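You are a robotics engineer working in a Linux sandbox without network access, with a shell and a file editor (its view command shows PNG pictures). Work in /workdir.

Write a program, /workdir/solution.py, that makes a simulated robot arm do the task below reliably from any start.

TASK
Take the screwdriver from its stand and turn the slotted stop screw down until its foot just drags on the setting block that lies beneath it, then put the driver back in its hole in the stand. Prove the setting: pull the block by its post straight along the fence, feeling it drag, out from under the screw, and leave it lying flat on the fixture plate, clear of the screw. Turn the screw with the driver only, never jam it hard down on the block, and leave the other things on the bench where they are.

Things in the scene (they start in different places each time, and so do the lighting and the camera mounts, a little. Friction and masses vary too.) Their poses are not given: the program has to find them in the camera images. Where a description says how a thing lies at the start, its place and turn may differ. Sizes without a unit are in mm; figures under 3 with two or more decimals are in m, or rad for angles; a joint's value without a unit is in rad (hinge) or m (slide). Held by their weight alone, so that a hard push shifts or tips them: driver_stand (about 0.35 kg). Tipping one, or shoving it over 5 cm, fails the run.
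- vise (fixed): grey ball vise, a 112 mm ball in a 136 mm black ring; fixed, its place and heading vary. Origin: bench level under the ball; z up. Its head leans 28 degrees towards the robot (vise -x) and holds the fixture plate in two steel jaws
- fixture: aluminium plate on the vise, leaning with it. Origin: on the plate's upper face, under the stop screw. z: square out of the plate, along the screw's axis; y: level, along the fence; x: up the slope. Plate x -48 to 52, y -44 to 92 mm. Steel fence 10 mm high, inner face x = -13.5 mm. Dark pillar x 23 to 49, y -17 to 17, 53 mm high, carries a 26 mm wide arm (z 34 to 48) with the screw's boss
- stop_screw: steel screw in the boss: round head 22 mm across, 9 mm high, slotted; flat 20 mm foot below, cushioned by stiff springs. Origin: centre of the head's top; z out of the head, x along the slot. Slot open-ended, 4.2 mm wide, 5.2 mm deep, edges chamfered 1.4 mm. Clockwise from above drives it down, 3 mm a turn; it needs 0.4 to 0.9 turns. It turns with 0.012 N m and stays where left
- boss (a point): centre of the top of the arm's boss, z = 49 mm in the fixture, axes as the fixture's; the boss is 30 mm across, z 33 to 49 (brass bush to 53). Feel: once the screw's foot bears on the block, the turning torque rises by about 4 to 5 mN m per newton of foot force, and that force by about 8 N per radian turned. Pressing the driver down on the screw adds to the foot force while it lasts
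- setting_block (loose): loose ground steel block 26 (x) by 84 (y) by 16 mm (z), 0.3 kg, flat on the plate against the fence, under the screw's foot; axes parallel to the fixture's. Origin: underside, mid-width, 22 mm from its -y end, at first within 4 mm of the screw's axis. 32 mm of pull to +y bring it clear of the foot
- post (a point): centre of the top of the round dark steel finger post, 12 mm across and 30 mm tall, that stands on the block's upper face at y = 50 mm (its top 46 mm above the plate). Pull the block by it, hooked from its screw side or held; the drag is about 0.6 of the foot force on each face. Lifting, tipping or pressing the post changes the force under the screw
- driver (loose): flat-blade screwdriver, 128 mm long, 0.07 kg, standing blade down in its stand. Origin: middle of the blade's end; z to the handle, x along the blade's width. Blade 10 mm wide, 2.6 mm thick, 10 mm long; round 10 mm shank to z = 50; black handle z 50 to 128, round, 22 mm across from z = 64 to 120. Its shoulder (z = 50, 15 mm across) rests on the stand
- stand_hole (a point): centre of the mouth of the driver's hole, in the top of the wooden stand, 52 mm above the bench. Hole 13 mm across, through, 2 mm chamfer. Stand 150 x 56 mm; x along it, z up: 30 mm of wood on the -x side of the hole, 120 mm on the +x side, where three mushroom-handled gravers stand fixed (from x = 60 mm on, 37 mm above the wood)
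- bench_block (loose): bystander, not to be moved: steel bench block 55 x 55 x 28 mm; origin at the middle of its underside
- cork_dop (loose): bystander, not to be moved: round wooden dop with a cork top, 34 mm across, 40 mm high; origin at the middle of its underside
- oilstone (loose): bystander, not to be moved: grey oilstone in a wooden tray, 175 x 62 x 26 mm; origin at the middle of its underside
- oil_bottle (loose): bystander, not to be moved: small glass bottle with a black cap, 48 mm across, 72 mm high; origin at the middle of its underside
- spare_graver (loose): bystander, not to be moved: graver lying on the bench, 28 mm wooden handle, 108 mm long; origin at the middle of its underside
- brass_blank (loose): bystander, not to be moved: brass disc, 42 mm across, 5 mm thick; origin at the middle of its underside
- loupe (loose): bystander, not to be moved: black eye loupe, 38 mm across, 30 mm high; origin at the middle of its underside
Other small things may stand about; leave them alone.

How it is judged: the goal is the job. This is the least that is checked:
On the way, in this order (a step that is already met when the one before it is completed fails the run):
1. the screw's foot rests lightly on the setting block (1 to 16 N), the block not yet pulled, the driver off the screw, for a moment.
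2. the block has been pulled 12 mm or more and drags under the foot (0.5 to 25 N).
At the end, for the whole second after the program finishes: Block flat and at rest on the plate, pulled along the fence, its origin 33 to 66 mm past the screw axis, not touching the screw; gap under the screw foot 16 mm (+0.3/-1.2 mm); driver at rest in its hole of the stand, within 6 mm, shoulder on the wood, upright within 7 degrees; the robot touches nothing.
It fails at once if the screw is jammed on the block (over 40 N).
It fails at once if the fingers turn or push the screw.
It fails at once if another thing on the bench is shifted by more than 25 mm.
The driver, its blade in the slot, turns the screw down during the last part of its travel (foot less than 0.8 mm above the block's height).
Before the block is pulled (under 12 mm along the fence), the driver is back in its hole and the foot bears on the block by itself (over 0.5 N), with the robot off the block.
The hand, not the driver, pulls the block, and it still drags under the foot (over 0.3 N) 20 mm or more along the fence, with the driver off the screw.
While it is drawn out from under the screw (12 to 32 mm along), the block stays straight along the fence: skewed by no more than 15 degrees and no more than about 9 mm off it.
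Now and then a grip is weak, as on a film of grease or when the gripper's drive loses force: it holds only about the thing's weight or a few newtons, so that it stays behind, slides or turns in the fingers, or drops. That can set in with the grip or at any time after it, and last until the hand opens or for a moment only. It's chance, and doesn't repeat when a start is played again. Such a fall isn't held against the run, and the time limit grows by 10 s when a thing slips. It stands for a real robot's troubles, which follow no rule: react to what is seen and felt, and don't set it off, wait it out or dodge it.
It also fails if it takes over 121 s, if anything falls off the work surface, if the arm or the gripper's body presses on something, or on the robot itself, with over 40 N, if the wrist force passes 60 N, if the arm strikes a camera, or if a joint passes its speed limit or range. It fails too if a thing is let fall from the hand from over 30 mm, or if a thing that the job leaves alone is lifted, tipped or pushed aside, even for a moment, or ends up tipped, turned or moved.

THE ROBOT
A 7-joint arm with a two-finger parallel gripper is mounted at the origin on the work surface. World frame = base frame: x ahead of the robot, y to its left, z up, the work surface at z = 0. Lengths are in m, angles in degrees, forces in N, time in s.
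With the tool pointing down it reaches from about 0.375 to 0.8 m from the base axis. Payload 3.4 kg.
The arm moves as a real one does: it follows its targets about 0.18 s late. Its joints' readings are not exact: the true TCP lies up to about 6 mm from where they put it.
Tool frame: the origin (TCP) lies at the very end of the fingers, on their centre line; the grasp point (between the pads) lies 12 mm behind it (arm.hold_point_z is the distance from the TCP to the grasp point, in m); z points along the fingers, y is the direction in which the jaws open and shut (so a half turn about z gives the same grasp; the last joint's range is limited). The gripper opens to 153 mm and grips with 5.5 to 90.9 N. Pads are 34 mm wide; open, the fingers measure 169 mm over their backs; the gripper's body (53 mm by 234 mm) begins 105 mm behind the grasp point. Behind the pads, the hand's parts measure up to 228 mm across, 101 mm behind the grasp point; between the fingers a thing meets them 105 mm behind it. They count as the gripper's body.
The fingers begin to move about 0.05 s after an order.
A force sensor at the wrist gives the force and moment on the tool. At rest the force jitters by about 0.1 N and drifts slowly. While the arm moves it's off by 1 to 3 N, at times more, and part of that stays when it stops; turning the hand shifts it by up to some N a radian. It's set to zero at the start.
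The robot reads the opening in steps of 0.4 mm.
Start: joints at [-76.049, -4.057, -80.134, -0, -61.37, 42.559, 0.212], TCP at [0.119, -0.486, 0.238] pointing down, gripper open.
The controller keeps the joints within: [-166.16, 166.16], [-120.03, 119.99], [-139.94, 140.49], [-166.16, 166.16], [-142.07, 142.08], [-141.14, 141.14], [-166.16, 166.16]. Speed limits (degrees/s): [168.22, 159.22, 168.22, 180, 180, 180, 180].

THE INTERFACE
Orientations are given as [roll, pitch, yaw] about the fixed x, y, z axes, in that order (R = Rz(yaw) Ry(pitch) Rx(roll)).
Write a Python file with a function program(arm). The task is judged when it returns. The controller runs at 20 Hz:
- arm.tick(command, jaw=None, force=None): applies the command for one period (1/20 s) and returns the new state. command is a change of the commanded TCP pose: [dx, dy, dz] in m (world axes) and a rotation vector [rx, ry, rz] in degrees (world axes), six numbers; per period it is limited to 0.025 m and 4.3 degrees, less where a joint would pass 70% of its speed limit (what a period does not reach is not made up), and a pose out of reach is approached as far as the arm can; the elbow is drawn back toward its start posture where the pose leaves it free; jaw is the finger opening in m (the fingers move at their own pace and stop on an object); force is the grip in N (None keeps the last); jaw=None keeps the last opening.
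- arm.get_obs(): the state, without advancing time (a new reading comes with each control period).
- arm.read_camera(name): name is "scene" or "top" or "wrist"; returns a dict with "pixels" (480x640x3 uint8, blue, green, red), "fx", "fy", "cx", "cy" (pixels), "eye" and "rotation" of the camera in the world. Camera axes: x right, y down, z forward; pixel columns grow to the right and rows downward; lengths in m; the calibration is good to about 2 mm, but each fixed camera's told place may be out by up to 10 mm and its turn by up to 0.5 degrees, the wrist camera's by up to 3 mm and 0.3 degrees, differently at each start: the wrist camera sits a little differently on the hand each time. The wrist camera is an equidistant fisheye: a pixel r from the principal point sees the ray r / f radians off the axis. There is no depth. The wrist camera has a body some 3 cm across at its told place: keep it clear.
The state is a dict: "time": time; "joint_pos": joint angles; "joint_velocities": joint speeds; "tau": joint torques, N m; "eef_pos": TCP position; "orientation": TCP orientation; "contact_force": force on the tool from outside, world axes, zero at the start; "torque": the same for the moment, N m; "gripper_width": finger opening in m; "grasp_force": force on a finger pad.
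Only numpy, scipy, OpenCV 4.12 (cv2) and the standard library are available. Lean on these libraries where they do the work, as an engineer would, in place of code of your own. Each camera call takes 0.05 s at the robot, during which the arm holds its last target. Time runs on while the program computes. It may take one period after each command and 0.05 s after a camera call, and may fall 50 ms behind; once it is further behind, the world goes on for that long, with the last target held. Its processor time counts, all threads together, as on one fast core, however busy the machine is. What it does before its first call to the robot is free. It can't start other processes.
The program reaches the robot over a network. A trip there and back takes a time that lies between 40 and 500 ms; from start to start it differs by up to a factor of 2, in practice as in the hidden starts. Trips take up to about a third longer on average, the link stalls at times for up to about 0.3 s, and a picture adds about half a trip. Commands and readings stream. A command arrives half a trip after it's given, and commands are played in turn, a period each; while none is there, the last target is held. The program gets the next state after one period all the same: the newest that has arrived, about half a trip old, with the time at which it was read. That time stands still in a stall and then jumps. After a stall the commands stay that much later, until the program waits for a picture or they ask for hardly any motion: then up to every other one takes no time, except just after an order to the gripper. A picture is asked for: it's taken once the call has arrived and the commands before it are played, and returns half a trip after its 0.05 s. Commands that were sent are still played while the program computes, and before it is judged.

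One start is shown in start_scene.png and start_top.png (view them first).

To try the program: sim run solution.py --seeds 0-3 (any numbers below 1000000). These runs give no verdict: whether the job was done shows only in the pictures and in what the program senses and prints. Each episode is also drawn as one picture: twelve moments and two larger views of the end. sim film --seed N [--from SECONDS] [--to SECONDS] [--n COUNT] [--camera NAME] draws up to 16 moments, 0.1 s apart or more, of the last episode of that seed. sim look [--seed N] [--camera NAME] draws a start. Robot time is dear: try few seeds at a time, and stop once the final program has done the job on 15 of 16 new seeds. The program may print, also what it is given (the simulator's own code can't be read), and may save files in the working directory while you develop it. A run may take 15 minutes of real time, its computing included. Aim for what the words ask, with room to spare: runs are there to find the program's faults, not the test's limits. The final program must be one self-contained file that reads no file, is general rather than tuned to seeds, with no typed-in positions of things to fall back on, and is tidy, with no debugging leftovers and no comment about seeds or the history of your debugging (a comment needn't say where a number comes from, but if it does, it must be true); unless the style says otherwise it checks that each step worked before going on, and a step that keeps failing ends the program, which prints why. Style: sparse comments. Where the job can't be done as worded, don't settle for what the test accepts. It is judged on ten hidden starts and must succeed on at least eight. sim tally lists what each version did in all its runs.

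View /workdir/start_scene.png

View /workdir/start_top.png

```bash
cd /workdir; ls -la; sim --help; sim run --help; sim look --help; sim film --help; nproc; python3 -V
```

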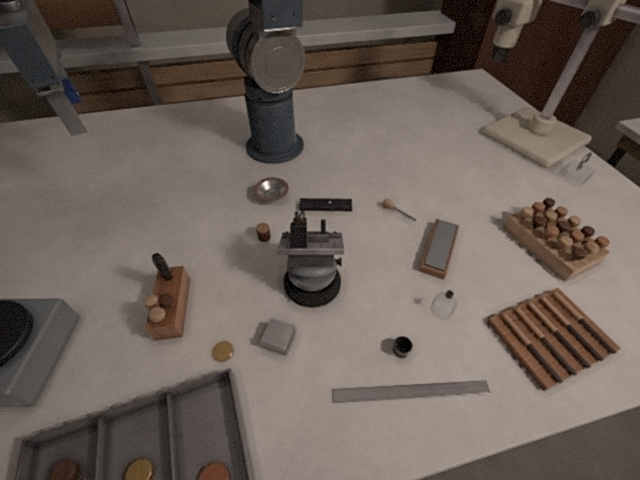

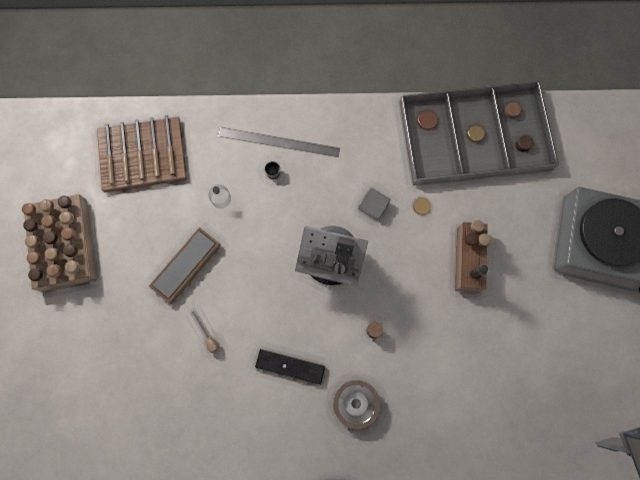

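```text
total 796
drwxr-xr-x  3 agent agent   4096 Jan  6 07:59 .
drwxr-xr-x 23 root  root    4096 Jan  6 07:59 ..
drwxr-xr-x  2 agent agent   4096 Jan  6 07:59 pics
-rw-r--r--  1 agent agent 434431 Jan  1  1970 start_scene.png
-rw-r--r--  1 agent agent 364146 Jan  1  1970 start_top.png
usage: sim [-h] {run,look,film,tally} ...

positional arguments:
  {run,look,film,tally}

options:
  -h, --help            show this help message and exit
usage: sim run [-h] [--seeds SEEDS] [--film] program

positional arguments:
  program

options:
  -h, --help     show this help message and exit
  --seeds SEEDS
  --film
usage: sim look [-h] [--seed SEED] [--camera CAMERA]

options:
  -h, --help       show this help message and exit
  --seed SEED
  --camera CAMERA
usage: sim film [-h] [--seed SEED] [--from START] [--to STOP] [--n N]
                [--camera CAMERA]

options:
  -h, --help       show this help message and exit
  --seed SEED
  --from START
  --to STOP
  --n N
  --camera CAMERA
4
Python 3.13.15
```

```bash
cd /workdir; for s in 1 2 3 4; do sim look --seed $s --camera top; done; sim look --seed 1 --camera wrist; sim look --seed 1; ls pics; sim tally
```

```text
picture: /workdir/pics/look_1.png
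picture: /workdir/pics/look_2.png
picture: /workdir/pics/look_3.png
picture: /workdir/pics/look_4.png
picture: /workdir/pics/look_5.png
picture: /workdir/pics/look_6.png
look_1.png
look_2.png
look_3.png
look_4.png
look_5.png
look_6.png
no runs yet
```

```bash
cd /workdir; python3 -c "
import cv2,numpy as np
I=[cv2.imread(f'pics/look_{i}.png') for i in range(1,7)]
print([i.shape for i in I])
cv2.imwrite('m.png',np.vstack([np.hstack(I[0:2]),np.hstack(I[2:4]),np.hstack(I[4:6])]))"; python3 -c "import matplotlib; print('mpl')"; pip list 2>/dev/null
```

View /workdir/m.png

```text
[(480, 640, 3), (480, 640, 3), (480, 640, 3), (480, 640, 3), (480, 640, 3), (480, 640, 3)]
Traceback (most recent call last):
  File "<string>", line 1, in <module>
    import matplotlib; print('mpl')
    ^^^^^^^^^^^^^^^^^
ModuleNotFoundError: No module named 'matplotlib'
```

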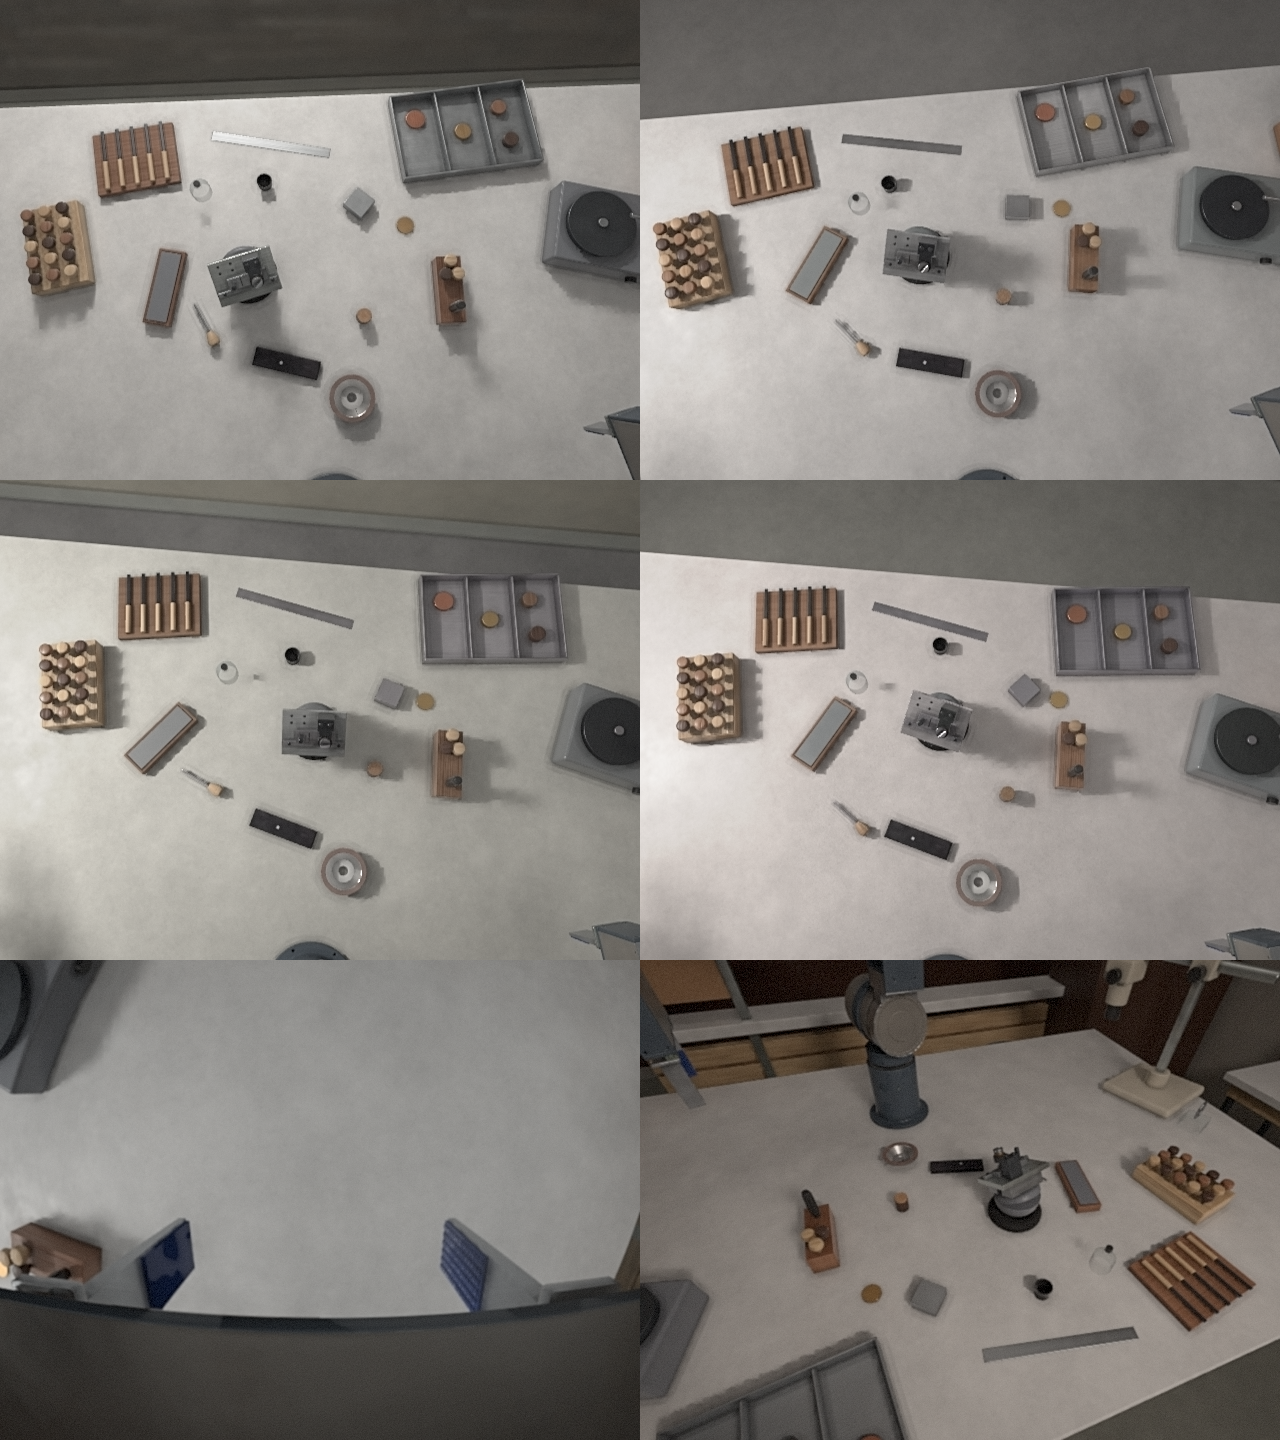

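```bash
cd /workdir; mkdir -p d; cat > p0.py <<'E'
import numpy as np, pickle, time
def program(arm):
    np.set_printoptions(precision=4,suppress=True)
    print([a for a in dir(arm) if not a.startswith('_')], arm.hold_point_z)
    o=arm.get_obs(); print(o)
    D={'obs':o}
    for n in ('top','scene','wrist'):
        c=arm.read_camera(n); D[n]=c
        print(n,{k:v for k,v in c.items() if k!='pixels'}, arm.get_obs()['time'])
    pickle.dump(D,open('d/start_%d.pkl'%(time.time()*1000%1e9),'wb'))
E
sim run p0.py --seeds 0; ls d pics
```

```text
seed 0: ran (2.29 s)
  peaks (forces smoothed over 0.04 s; joint_speed as a share of its limit): {'wrist_N': 0.02, 'joint_speed': 0.0}
  printed:
    ['PlanningError', 'get_obs', 'hold_point_z', 'read_camera', 'tick'] 0.0115
    {'time': 0.0, 'joint_pos': array([-76.0489,  -4.0382, -80.1866,   0.0046, -61.3775,  42.5578,
             0.2123]), 'joint_velocities': array([-0.0868, -0.0325, -0.0544,  0.0062,  0.0473,  0.1033,  0.0041]), 'tau': array([ -0.0099, -37.5026,  41.2627,  -1.7754,   3.2037,   0.0438,
             0.0101]), 'eef_pos': array([ 0.1187, -0.4852,  0.2378]), 'orientation': array([179.9958,  -0.0837, 103.74  ]), 'contact_force': array([0., 0., 0.]), 'torque': array([-0.0039, -0.0025, -0.0059]), 'grasp_force': 0.0, 'gripper_width': 0.153}
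    top {'fx': 542.3895208321716, 'fy': 542.3895208321716, 'cx': 315.3287719505006, 'cy': 240.87983555225364, 'eye': array([0.33  , 0.0146, 1.2383]), 'rotation': array([-166.9735,    0.1499,  -91.5402])} 0.2417
    scene {'fx': 339.55694818434876, 'fy': 339.55694818434876, 'cx': 325.57197332312217, 'cy': 243.4146113571002, 'eye': array([ 1.0252, -0.1131,  0.6886]), 'rotation': array([-140.1625,   -0.3645,   73.4872])} 0.5667
    wrist {'fx': 371.64829954431775, 'fy': 371.64829954431775, 'cx': 326.0946682268532, 'cy': 240.2555870071704, 'eye': array([ 0.1317, -0.5611,  0.4456]), 'rotation': array([ 166.3939,    0.0717, -166.332 ])} 0.9
1 run
d:
start_222428299.pkl

pics:
look_1.png
look_2.png
look_3.png
look_4.png
look_5.png
look_6.png
```

```bash
cd /workdir; cat > t.py <<'E'
import pickle,glob,numpy as np,cv2
from scipy.spatial.transform import Rotation as Ro
np.set_printoptions(precision=4,suppress=True)
D=pickle.load(open(glob.glob('d/start*')[0],'rb'))
def ray(c,u,v):
    return Ro.from_euler('xyz',c['rotation'],degrees=True).apply([(u-c['cx'])/c['fx'],(v-c['cy'])/c['fy'],1])
def tri(a,b):
    A=np.zeros((3,3));B=np.zeros(3)
    for c,p in ((D['top'],a),(D['scene'],b)):
        d=ray(c,*p);d/=np.linalg.norm(d);M=np.eye(3)-np.outer(d,d);A+=M;B+=M@c['eye']
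    return np.linalg.solve(A,B)
print(tri((340,268),(298,213)),tri((482,270),(157,258)), tri((319,258),(323,221)))
a=cv2.resize(D['top']['pixels'][200:320,280:520],None,fx=5,fy=5,interpolation=cv2.INTER_CUBIC)
b=cv2.resize(D['scene']['pixels'][195:345,130:370],None,fx=5,fy=5,interpolation=cv2.INTER_CUBIC)
cv2.imwrite('m.png',np.vstack([a,b]))
E
python3 t.py
```

View /workdir/m.png

```text
[ 0.5201 -0.0289  0.1786] [ 0.5152 -0.3287  0.1259] [0.5452 0.0152 0.1663]
```

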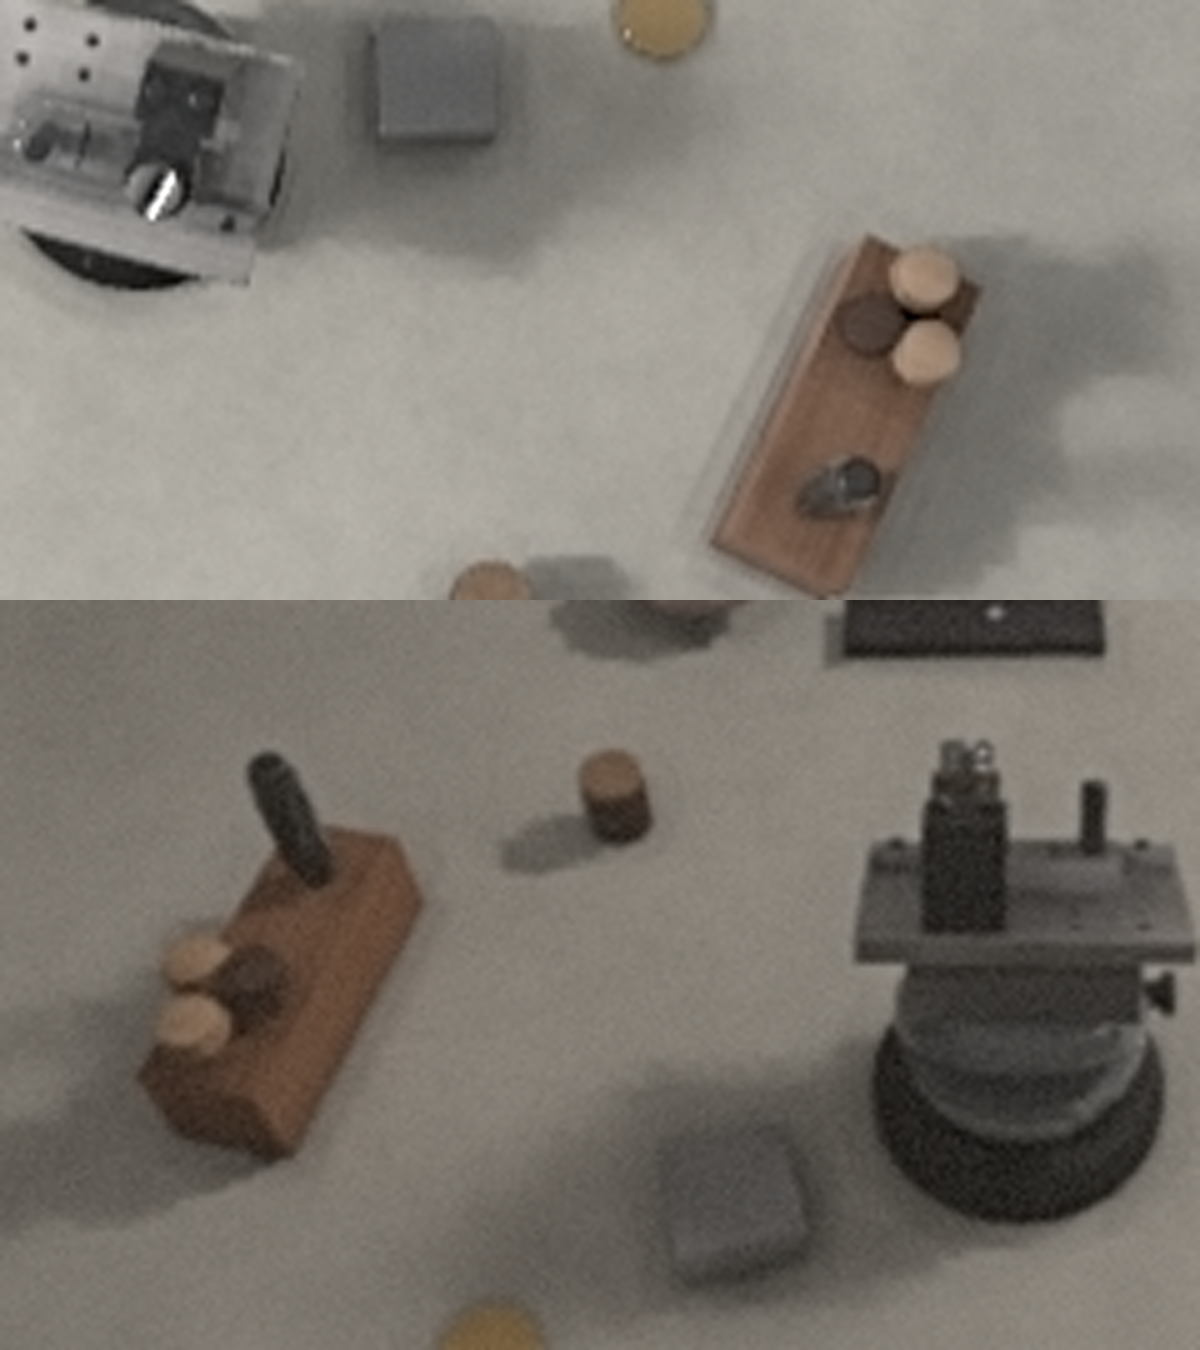

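```bash
cd /workdir; cat >> t.py <<'E'
print('screw',tri((311.2,237.6),(323,224.6)),'driver',tri((451.2,295.6),(183.3,226.8)),'post',tri((287,229),(348.3,231.5)))
E
python3 t.py
```

```text
[ 0.5201 -0.0289  0.1786] [ 0.5152 -0.3287  0.1259] [0.5452 0.0152 0.1663]
screw [0.5791 0.018  0.1902] driver [ 0.4619 -0.2618  0.1461] post [0.6009 0.0656 0.1781]
```

```bash
cd /workdir; cat > p1.py <<'E'
import numpy as np, pickle, time
from scipy.spatial.transform import Rotation as Ro
def rot(e): return Ro.from_euler('xyz',e,degrees=True)
def program(arm):
    np.set_printoptions(precision=4,suppress=True)
    o=arm.get_obs(); S=dict(p=o['eef_pos'].copy(),R=rot(o['orientation']))
    log=[];pics=[]
    def tick(p,R,**k):
        o=arm.tick(np.r_[p-S['p'],(R*S['R'].inv()).as_rotvec(degrees=True)],**k); S['p']=p;S['R']=R
        log.append((dict(o),p,R.as_quat())); return o
    def move(p,R,v=.3,w=70):
        p=np.array(p,float);p0,R0=S['p'],S['R'];rv=(R*R0.inv()).as_rotvec()
        n=int(max(np.linalg.norm(p-p0)/v,np.degrees(np.linalg.norm(rv))/w,.3)*1.5*20)+1
        for i in range(1,n+1):
            s=i/n;s=s*s*(3-2*s);tick(p0+s*(p-p0),Ro.from_rotvec(rv*s)*R0)
    def wait(n,**k):
        for _ in range(n): tick(S['p'],S['R'],**k)
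    def pic(tag):
        wait(8);c=arm.read_camera('wrist');wait(1);o=arm.get_obs();pics.append((tag,c,dict(o)))
        print(tag,round(o['time'],2),(o['eef_pos']-S['p'])*1e3,(rot(o['orientation'])*S['R'].inv()).as_rotvec(degrees=True),o['joint_pos'].round(1),o['contact_force'],o['torque'])
    d=np.array([.462,-.262,.13])
    move(d+[0,0,.1],rot([180,0,150]));pic('d0')
    move(d+[0,0,.03],rot([180,0,150]));pic('d1')
    move(d+[0,0,.03],rot([180,0,240]));pic('d2')
    move(d+[0,0,.15],rot([180,0,180]))
    F=rot([0,-28,-16]);z=F.apply([0,0,1]);s=np.array([.579,.018,.185])
    T=lambda a:F*rot([180,0,180+a])
    move(s+z*.12,T(0));pic('f0')
    move(s+z*.03,T(0));pic('f1')
    move(s+z*.03,T(90));pic('f2')
    move(s+z*.03,T(0));move(s+z*.03,T(-90));pic('f3')
    move(s+z*.12,T(-90));pic('f4')
    move(s+z*.12,T(0));wait(15,jaw=.022);pic('f5')
    move(s+z*.12,T(130));pic('f6');wait(20)
    for a in np.arange(130,-130,-2.): tick(S['p'],T(a))
    wait(20);pic('f7')
    pickle.dump((log,pics),open('d/p1.pkl','wb'))
E
sim run p1.py --seeds 0; python3 -c "
import pickle,cv2,numpy as np
log,pics=pickle.load(open('d/p1.pkl','rb'))
I=[p[1]['pixels'] for p in pics];I+=[I[0]*0]
cv2.imwrite('m.png',np.vstack([np.hstack(I[i:i+3]) for i in (0,3,6,9)]))"
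```

View /workdir/m.png

```text
seed 0: ran (38.41 s)
  peaks (forces smoothed over 0.04 s; joint_speed as a share of its limit): {'wrist_N': 2.05, 'joint_speed': 0.38}
  printed:
    d0 2.74 [-0.2697 -0.7558  0.7585] [-0.0486 -0.0722 -0.0489] [-29.4   0.9 -76.6  -0.  -58.8  43.7   0.6] [-2.9357 -0.5842 -0.4106] [-0.0032  0.0892 -0.0227]
    d1 4.03 [ 0.7249 -0.8035  1.4752] [-0.085  -0.1371  0.0003] [-29.4   1.4 -83.9  -0.  -57.2  37.4   0.6] [-3.0553 -0.3315 -0.0017] [-0.0033  0.0942 -0.0285]
    d2 6.76 [ 0.0761 -0.4555  0.6407] [ 0.0565 -0.046  -0.0017] [-29.5   1.5 -83.9   0.1 -57.2  37.4 -89.5] [-3.7911 -5.5376  0.0754] [-0.1744  0.1346 -0.0619]
    f0 10.39 [-0.0544 -1.4692  0.5606] [-0.0086 -0.0537 -0.1246] [  18.3  -30.3 -101.5  -15.5  -62.6   22.7   32.4] [-2.992  -1.3509 -1.7314] [ 0.1687  0.7299 -0.046 ]
    f1 11.68 [ 0.7202 -0.0094  2.4188] [ 0.0111 -0.2263  0.0226] [  14.5  -24.7 -106.8  -14.4  -57.2   16.4   31.6] [-3.0842 -1.5065 -1.5979] [ 0.1777  0.7379 -0.0305]
    f2 14.41 [ 0.0499 -0.4239  0.3951] [0.0602 0.0008 0.0342] [  14.3  -24.3 -106.5  -14.2  -57.8   15.8  -58.6] [-2.8839 -6.4387 -0.5687] [ 0.0303  0.7221 -0.1594]
    f3 19.09 [ 0.0334 -0.4212  0.7103] [-0.0582  0.0221 -0.0402] [  14.4  -24.9 -107.3  -14.4  -55.9   17.6  121.6] [ 1.7688 -0.952   0.5616] [ 0.1521  0.5605 -0.0047]
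    f4 20.38 [-0.4752 -0.8501 -1.0339] [-0.1136  0.1843 -0.069 ] [  18.4  -30.5 -101.9  -15.5  -61.6   23.7  122.5] [ 1.7513 -0.9371  0.6575] [0.1491 0.5893 0.001 ]
    f5 23.87 [ 0.0893 -0.4144  0.4507] [-0.0322 -0.0546 -0.0012] [  18.4  -30.2 -101.4  -15.5  -62.8   22.4   32.5] [-3.1384 -1.2505 -1.5382] [ 0.1697  0.7346 -0.0548]
    f6 27.62 [ 0.1671 -0.3822  0.7294] [0.0674 0.0249 0.0301] [  18.3  -29.9 -100.9  -15.3  -63.5   21.9  -97.7] [-0.6176 -6.9343  0.4377] [ 0.0114  0.6355 -0.1797]
    f7 36.92 [ 0.0688 -0.4177  0.6921] [-0.0338  0.0588 -0.0284] [  18.3  -30.7 -101.9  -15.4  -61.2   24.   160.4] [ 2.6074 -2.7255  1.8549] [ 0.1159  0.5213 -0.0377]
seed 0 drawn, picture: /workdir/pics/film_2_0.png
1 run
```

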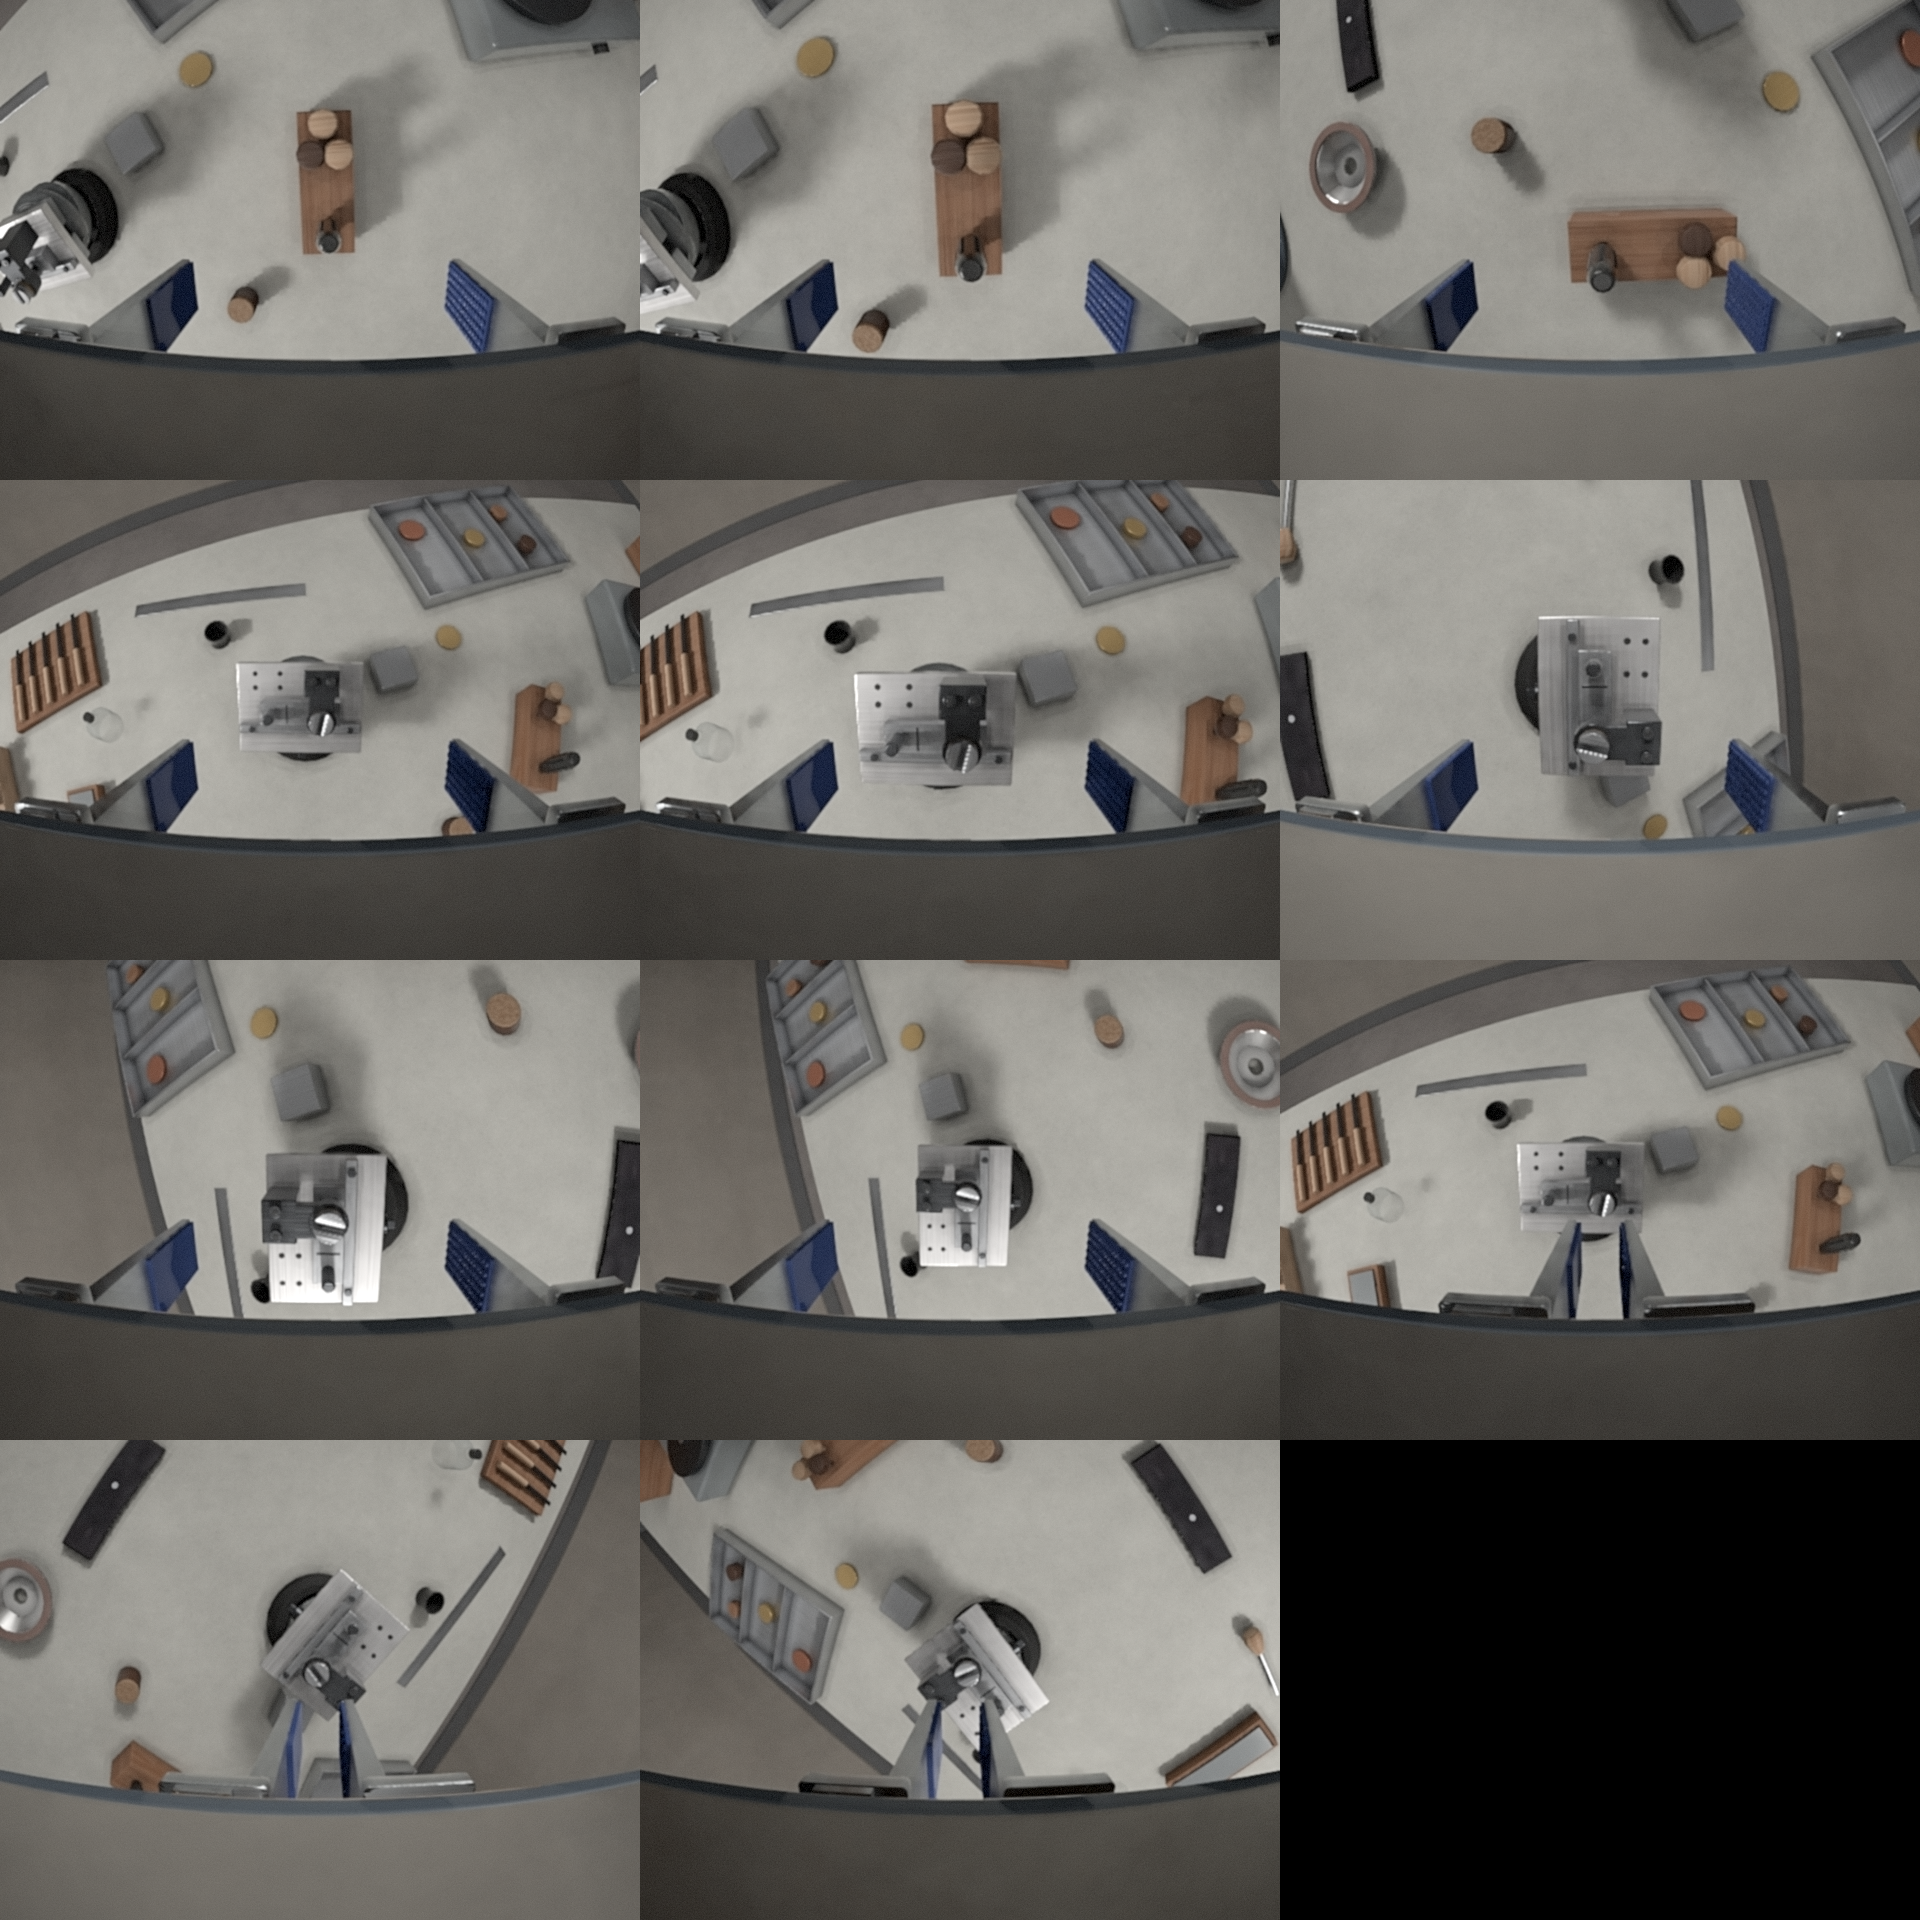

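```bash
cd /workdir; cat > t.py <<'E'
import pickle,cv2,numpy as np
from scipy.spatial.transform import Rotation as Ro
np.set_printoptions(precision=4,suppress=True,linewidth=200)
log,pics=pickle.load(open('d/p1.pkl','rb'))
def cr(i,x,y): return cv2.resize(pics[i][1]['pixels'][y-80:y+80,x-100:x+100],None,fx=4.5,fy=4.5,interpolation=cv2.INTER_CUBIC)
cv2.imwrite('m.png',np.vstack([np.hstack([cr(4,295,245),cr(5,320,220)]),np.hstack([cr(6,325,265),cr(2,360,250)])]))
for t,c,o in pics:
    R=Ro.from_euler('xyz',o['orientation'],degrees=True)
    print(t,R.inv().apply(c['eye']-o['eef_pos']),(R.inv()*Ro.from_euler('xyz',c['rotation'],degrees=True)).as_euler('xyz',degrees=True))
for o,p,q in log[-185::3]:
    R=Ro.from_euler('xyz',o['orientation'],degrees=True)
    print(round(o['time'],2),o['joint_pos'][6].round(1),R.inv().apply(o['contact_force']).round(2),R.inv().apply(o['torque']),o['tau'][6].round(4),((o['eef_pos']-p)*1e3).round(2))
E
python3 t.py
```

View /workdir/m.png

View /workdir/pics/film_2_0.png

```text
d0 [-0.0762 -0.006  -0.2079] [-13.5303  -0.0677 -89.8709]
d1 [-0.0765 -0.0054 -0.2082] [-13.5215  -0.0678 -89.9276]
d2 [-0.0765 -0.0054 -0.2079] [-13.5309  -0.0514 -89.901 ]
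f0 [-0.0761 -0.0053 -0.208 ] [-13.5525  -0.1023 -89.9714]
f1 [-0.0764 -0.0055 -0.2079] [-13.5496  -0.0389 -89.925 ]
f2 [-0.0764 -0.0053 -0.2078] [-13.5255  -0.0763 -89.8923]
f3 [-0.0765 -0.0055 -0.2079] [-13.5147  -0.0555 -89.9704]
f4 [-0.0763 -0.0053 -0.2077] [-13.5524  -0.0927 -89.9415]
f5 [-0.0765 -0.0054 -0.208 ] [-13.512   -0.0743 -89.9274]
f6 [-0.0765 -0.0053 -0.2079] [-13.5231  -0.0681 -89.9257]
f7 [-0.0765 -0.0054 -0.2079] [-13.5166  -0.0659 -89.9292]
26.87 -95.9 [ 6.11  3.98 -0.02] [-0.6374 -0.1915  0.095 ] -0.08 [-0.23 -0.49  0.55]
26.92 -96.5 [6.17 3.49 0.29] [-0.626  -0.2047  0.0654] -0.0935 [-0.23 -0.5   0.55]
27.67 -97.7 [6.16 3.47 0.25] [-0.6173 -0.2253  0.0876] -0.1162 [ 0.17 -0.36  0.73]
27.82 -97.7 [6.23 3.32 0.27] [-0.6192 -0.2251  0.0658] -0.1168 [ 0.17 -0.35  0.74]
27.97 -97.7 [6.23 3.58 0.24] [-0.6188 -0.2384  0.076 ] -0.1075 [ 0.21 -0.34  0.77]
28.12 -97.7 [6.16 3.48 0.09] [-0.6208 -0.2079  0.0565] -0.1201 [ 0.15 -0.35  0.63]
28.27 -97.7 [6.07 3.52 0.35] [-0.6317 -0.2065  0.0679] -0.1221 [ 0.08 -0.41  0.61]
28.42 -97.7 [ 6.13  3.44 -0.  ] [-0.6086 -0.2289  0.0642] -0.1229 [ 0.08 -0.43  0.66]
28.57 -97.7 [6.29 3.39 0.23] [-0.6134 -0.2223  0.0696] -0.1112 [ 0.07 -0.42  0.67]
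28.72 -97.7 [6.25 3.31 0.21] [-0.6203 -0.2278  0.0578] -0.1179 [ 0.07 -0.43  0.66]
28.87 -97.7 [6.16 3.23 0.2 ] [-0.6191 -0.2128  0.071 ] -0.1028 [ 0.07 -0.44  0.66]
29.02 -96.5 [ 6.37  2.94 -0.07] [-0.6219 -0.2     0.0608] 0.1814 [ 0.08 -0.44  0.67]
29.17 -92.0 [7.04 2.88 0.5 ] [-0.651  -0.1676  0.0722] 0.1502 [ 0.07 -0.4   0.66]
29.32 -86.3 [ 6.9   2.98 -0.37] [-0.6718 -0.1011  0.0624] 0.134 [ 0.06 -0.42  0.65]
29.47 -80.4 [6.54 2.41 0.11] [-0.6748 -0.0346  0.0793] 0.1306 [ 0.06 -0.42  0.65]
29.62 -74.4 [6.1  2.72 0.47] [-0.6878  0.0395  0.0732] 0.1309 [ 0.06 -0.4   0.65]
29.77 -68.4 [ 6.52  1.93 -0.13] [-0.7149  0.1062  0.0723] 0.1284 [ 0.05 -0.38  0.64]
29.92 -62.4 [6.48 1.43 0.51] [-0.7241  0.1738  0.0741] 0.1279 [ 0.04 -0.35  0.63]
30.07 -56.4 [7.01 0.89 0.16] [-0.6917  0.2469  0.0755] 0.1296 [ 0.03 -0.33  0.61]
30.15 -53.1 [ 7.07  1.03 -0.23] [-0.6847  0.2743  0.0887] 0.1467 [ 0.03 -0.31  0.61]
30.37 -44.8 [6.69 0.4  0.55] [-0.6477  0.3647  0.0669] 0.0641 [ 0.01 -0.29  0.58]
30.52 -42.3 [ 6.81 -0.02  0.07] [-0.6228  0.395   0.0785] 0.1665 [-0.01 -0.29  0.56]
30.67 -38.6 [ 6.75 -0.02 -0.21] [-0.607   0.4236  0.0603] 0.1508 [ 0.02 -0.26  0.59]
30.82 -33.2 [ 6.47 -0.54 -0.08] [-0.5959  0.4786  0.055 ] 0.1276 [-0.   -0.25  0.55]
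30.97 -27.3 [ 6.39 -0.57 -0.04] [-0.5674  0.5366  0.0808] 0.1344 [-0.02 -0.24  0.52]
31.12 -21.3 [ 6.2  -1.12  0.28] [-0.4994  0.5777  0.0559] 0.1203 [-0.03 -0.23  0.5 ]
31.27 -15.3 [ 5.5  -0.66  0.8 ] [-0.4516  0.6214  0.0555] 0.1409 [-0.03 -0.31  0.5 ]
31.42 -9.3 [ 5.73 -1.67  0.19] [-0.4171  0.6557  0.0494] 0.1528 [-0.02 -0.39  0.5 ]
31.57 -3.3 [ 5.04 -1.71 -0.08] [-0.3303  0.6973  0.0512] 0.1336 [-0.02 -0.48  0.5 ]
31.72 2.7 [ 4.95 -1.24  0.01] [-0.2899  0.7274  0.0503] 0.1399 [-0.01 -0.57  0.5 ]
31.87 8.7 [ 4.59 -1.51  0.18] [-0.2096  0.7369  0.0463] 0.1418 [-0.01 -0.58  0.5 ]
32.02 14.7 [ 3.86 -1.77 -0.29] [-0.1606  0.7433  0.0466] 0.1222 [-0.01 -0.57  0.49]
32.17 20.7 [ 3.67 -1.94 -0.66] [-0.0641  0.7698  0.0467] 0.1279 [-0.02 -0.57  0.49]
32.32 26.7 [ 3.37 -2.41  0.86] [-0.0236  0.7763  0.0354] 0.1322 [-0.01 -0.57  0.5 ]
32.47 32.8 [ 3.16 -1.95 -0.56] [0.0733 0.7737 0.0248] 0.124 [-0.01 -0.57  0.5 ]
32.62 38.8 [ 2.37 -2.17 -0.18] [0.1291 0.7444 0.0192] 0.13 [-0.01 -0.57  0.49]
32.77 44.8 [ 1.82 -1.64 -0.02] [0.2041 0.72   0.0337] 0.1335 [-0.01 -0.57  0.5 ]
32.92 50.8 [ 1.76 -1.69  0.25] [0.2562 0.6815 0.0339] 0.1339 [-0.02 -0.57  0.5 ]
33.07 56.8 [ 1.36 -1.49 -0.12] [0.3035 0.6394 0.0258] 0.1417 [-0.01 -0.57  0.49]
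33.22 62.8 [ 1.02 -0.59  0.49] [0.3795 0.6198 0.0198] 0.1444 [-0.01 -0.57  0.5 ]
33.37 68.8 [ 0.41 -1.24 -0.14] [0.4126 0.5554 0.0147] 0.1258 [-0.01 -0.57  0.5 ]
33.52 74.8 [ 0.79 -1.11 -0.17] [0.4519 0.5264 0.0213] 0.1308 [-0.02 -0.57  0.5 ]
33.67 80.8 [-0.03 -0.2  -0.11] [0.499  0.4535 0.0126] 0.1342 [-0.01 -0.57  0.51]
33.82 86.8 [-0.32  0.74  0.18] [ 0.5261  0.4095 -0.0025] 0.1455 [-0.01 -0.57  0.52]
33.97 92.8 [ 0.01  0.07 -0.04] [0.5635 0.3436 0.0193] 0.1398 [-0.01 -0.56  0.55]
34.12 98.8 [-0.15  0.58  0.01] [ 0.57    0.2585 -0.0064] 0.1422 [-0.01 -0.55  0.57]
34.27 104.8 [-0.43  0.87  0.29] [ 0.5974  0.2105 -0.0014] 0.1406 [-0.01 -0.55  0.59]
34.42 110.8 [-0.63  0.91 -0.19] [0.5948 0.1328 0.0073] 0.1336 [-0.01 -0.54  0.61]
34.57 116.8 [-0.18  1.11 -0.32] [0.601  0.0668 0.0069] 0.1449 [-0.01 -0.54  0.63]
34.72 122.8 [-0.19  2.35  0.06] [ 0.5992 -0.0017  0.0063] 0.1322 [-0.01 -0.53  0.65]
34.87 128.8 [0.66 1.97 0.05] [ 0.5801 -0.0706  0.0123] 0.1383 [-0.01 -0.53  0.67]
35.02 134.8 [-0.09  2.37  0.93] [ 0.5528 -0.1488  0.02  ] 0.1306 [-0.   -0.52  0.68]
35.17 140.8 [0.06 3.13 0.07] [ 0.533  -0.1927  0.016 ] 0.1351 [ 0.   -0.52  0.7 ]
35.32 146.7 [ 0.19  3.46 -0.26] [ 0.5017 -0.2557  0.0127] 0.1392 [ 0.01 -0.51  0.72]
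35.47 152.7 [-0.24  3.8  -0.25] [ 0.4543 -0.3026  0.008 ] 0.1348 [ 0.04 -0.49  0.76]
35.62 157.9 [0.76 3.83 0.08] [ 0.4149 -0.3575  0.0287] 0.0505 [ 0.11 -0.48  0.78]
35.77 159.8 [0.64 4.09 0.25] [ 0.398  -0.3783  0.0265] 0.0856 [ 0.07 -0.46  0.66]
35.92 160.3 [ 0.58  4.   -0.2 ] [ 0.4042 -0.3837  0.0293] 0.1186 [ 0.07 -0.44  0.66]
36.07 160.4 [ 0.84  4.1  -0.03] [ 0.3955 -0.3613  0.0298] 0.1081 [ 0.07 -0.42  0.65]
36.22 160.4 [ 0.74  4.15 -0.18] [ 0.3761 -0.3727  0.0249] 0.1184 [ 0.06 -0.43  0.64]
36.37 160.4 [ 0.81  4.12 -0.1 ] [ 0.3887 -0.3915  0.0353] 0.1179 [ 0.07 -0.42  0.64]
36.52 160.4 [ 0.75  4.21 -0.02] [ 0.3846 -0.3847  0.0149] 0.1115 [ 0.07 -0.42  0.64]
```

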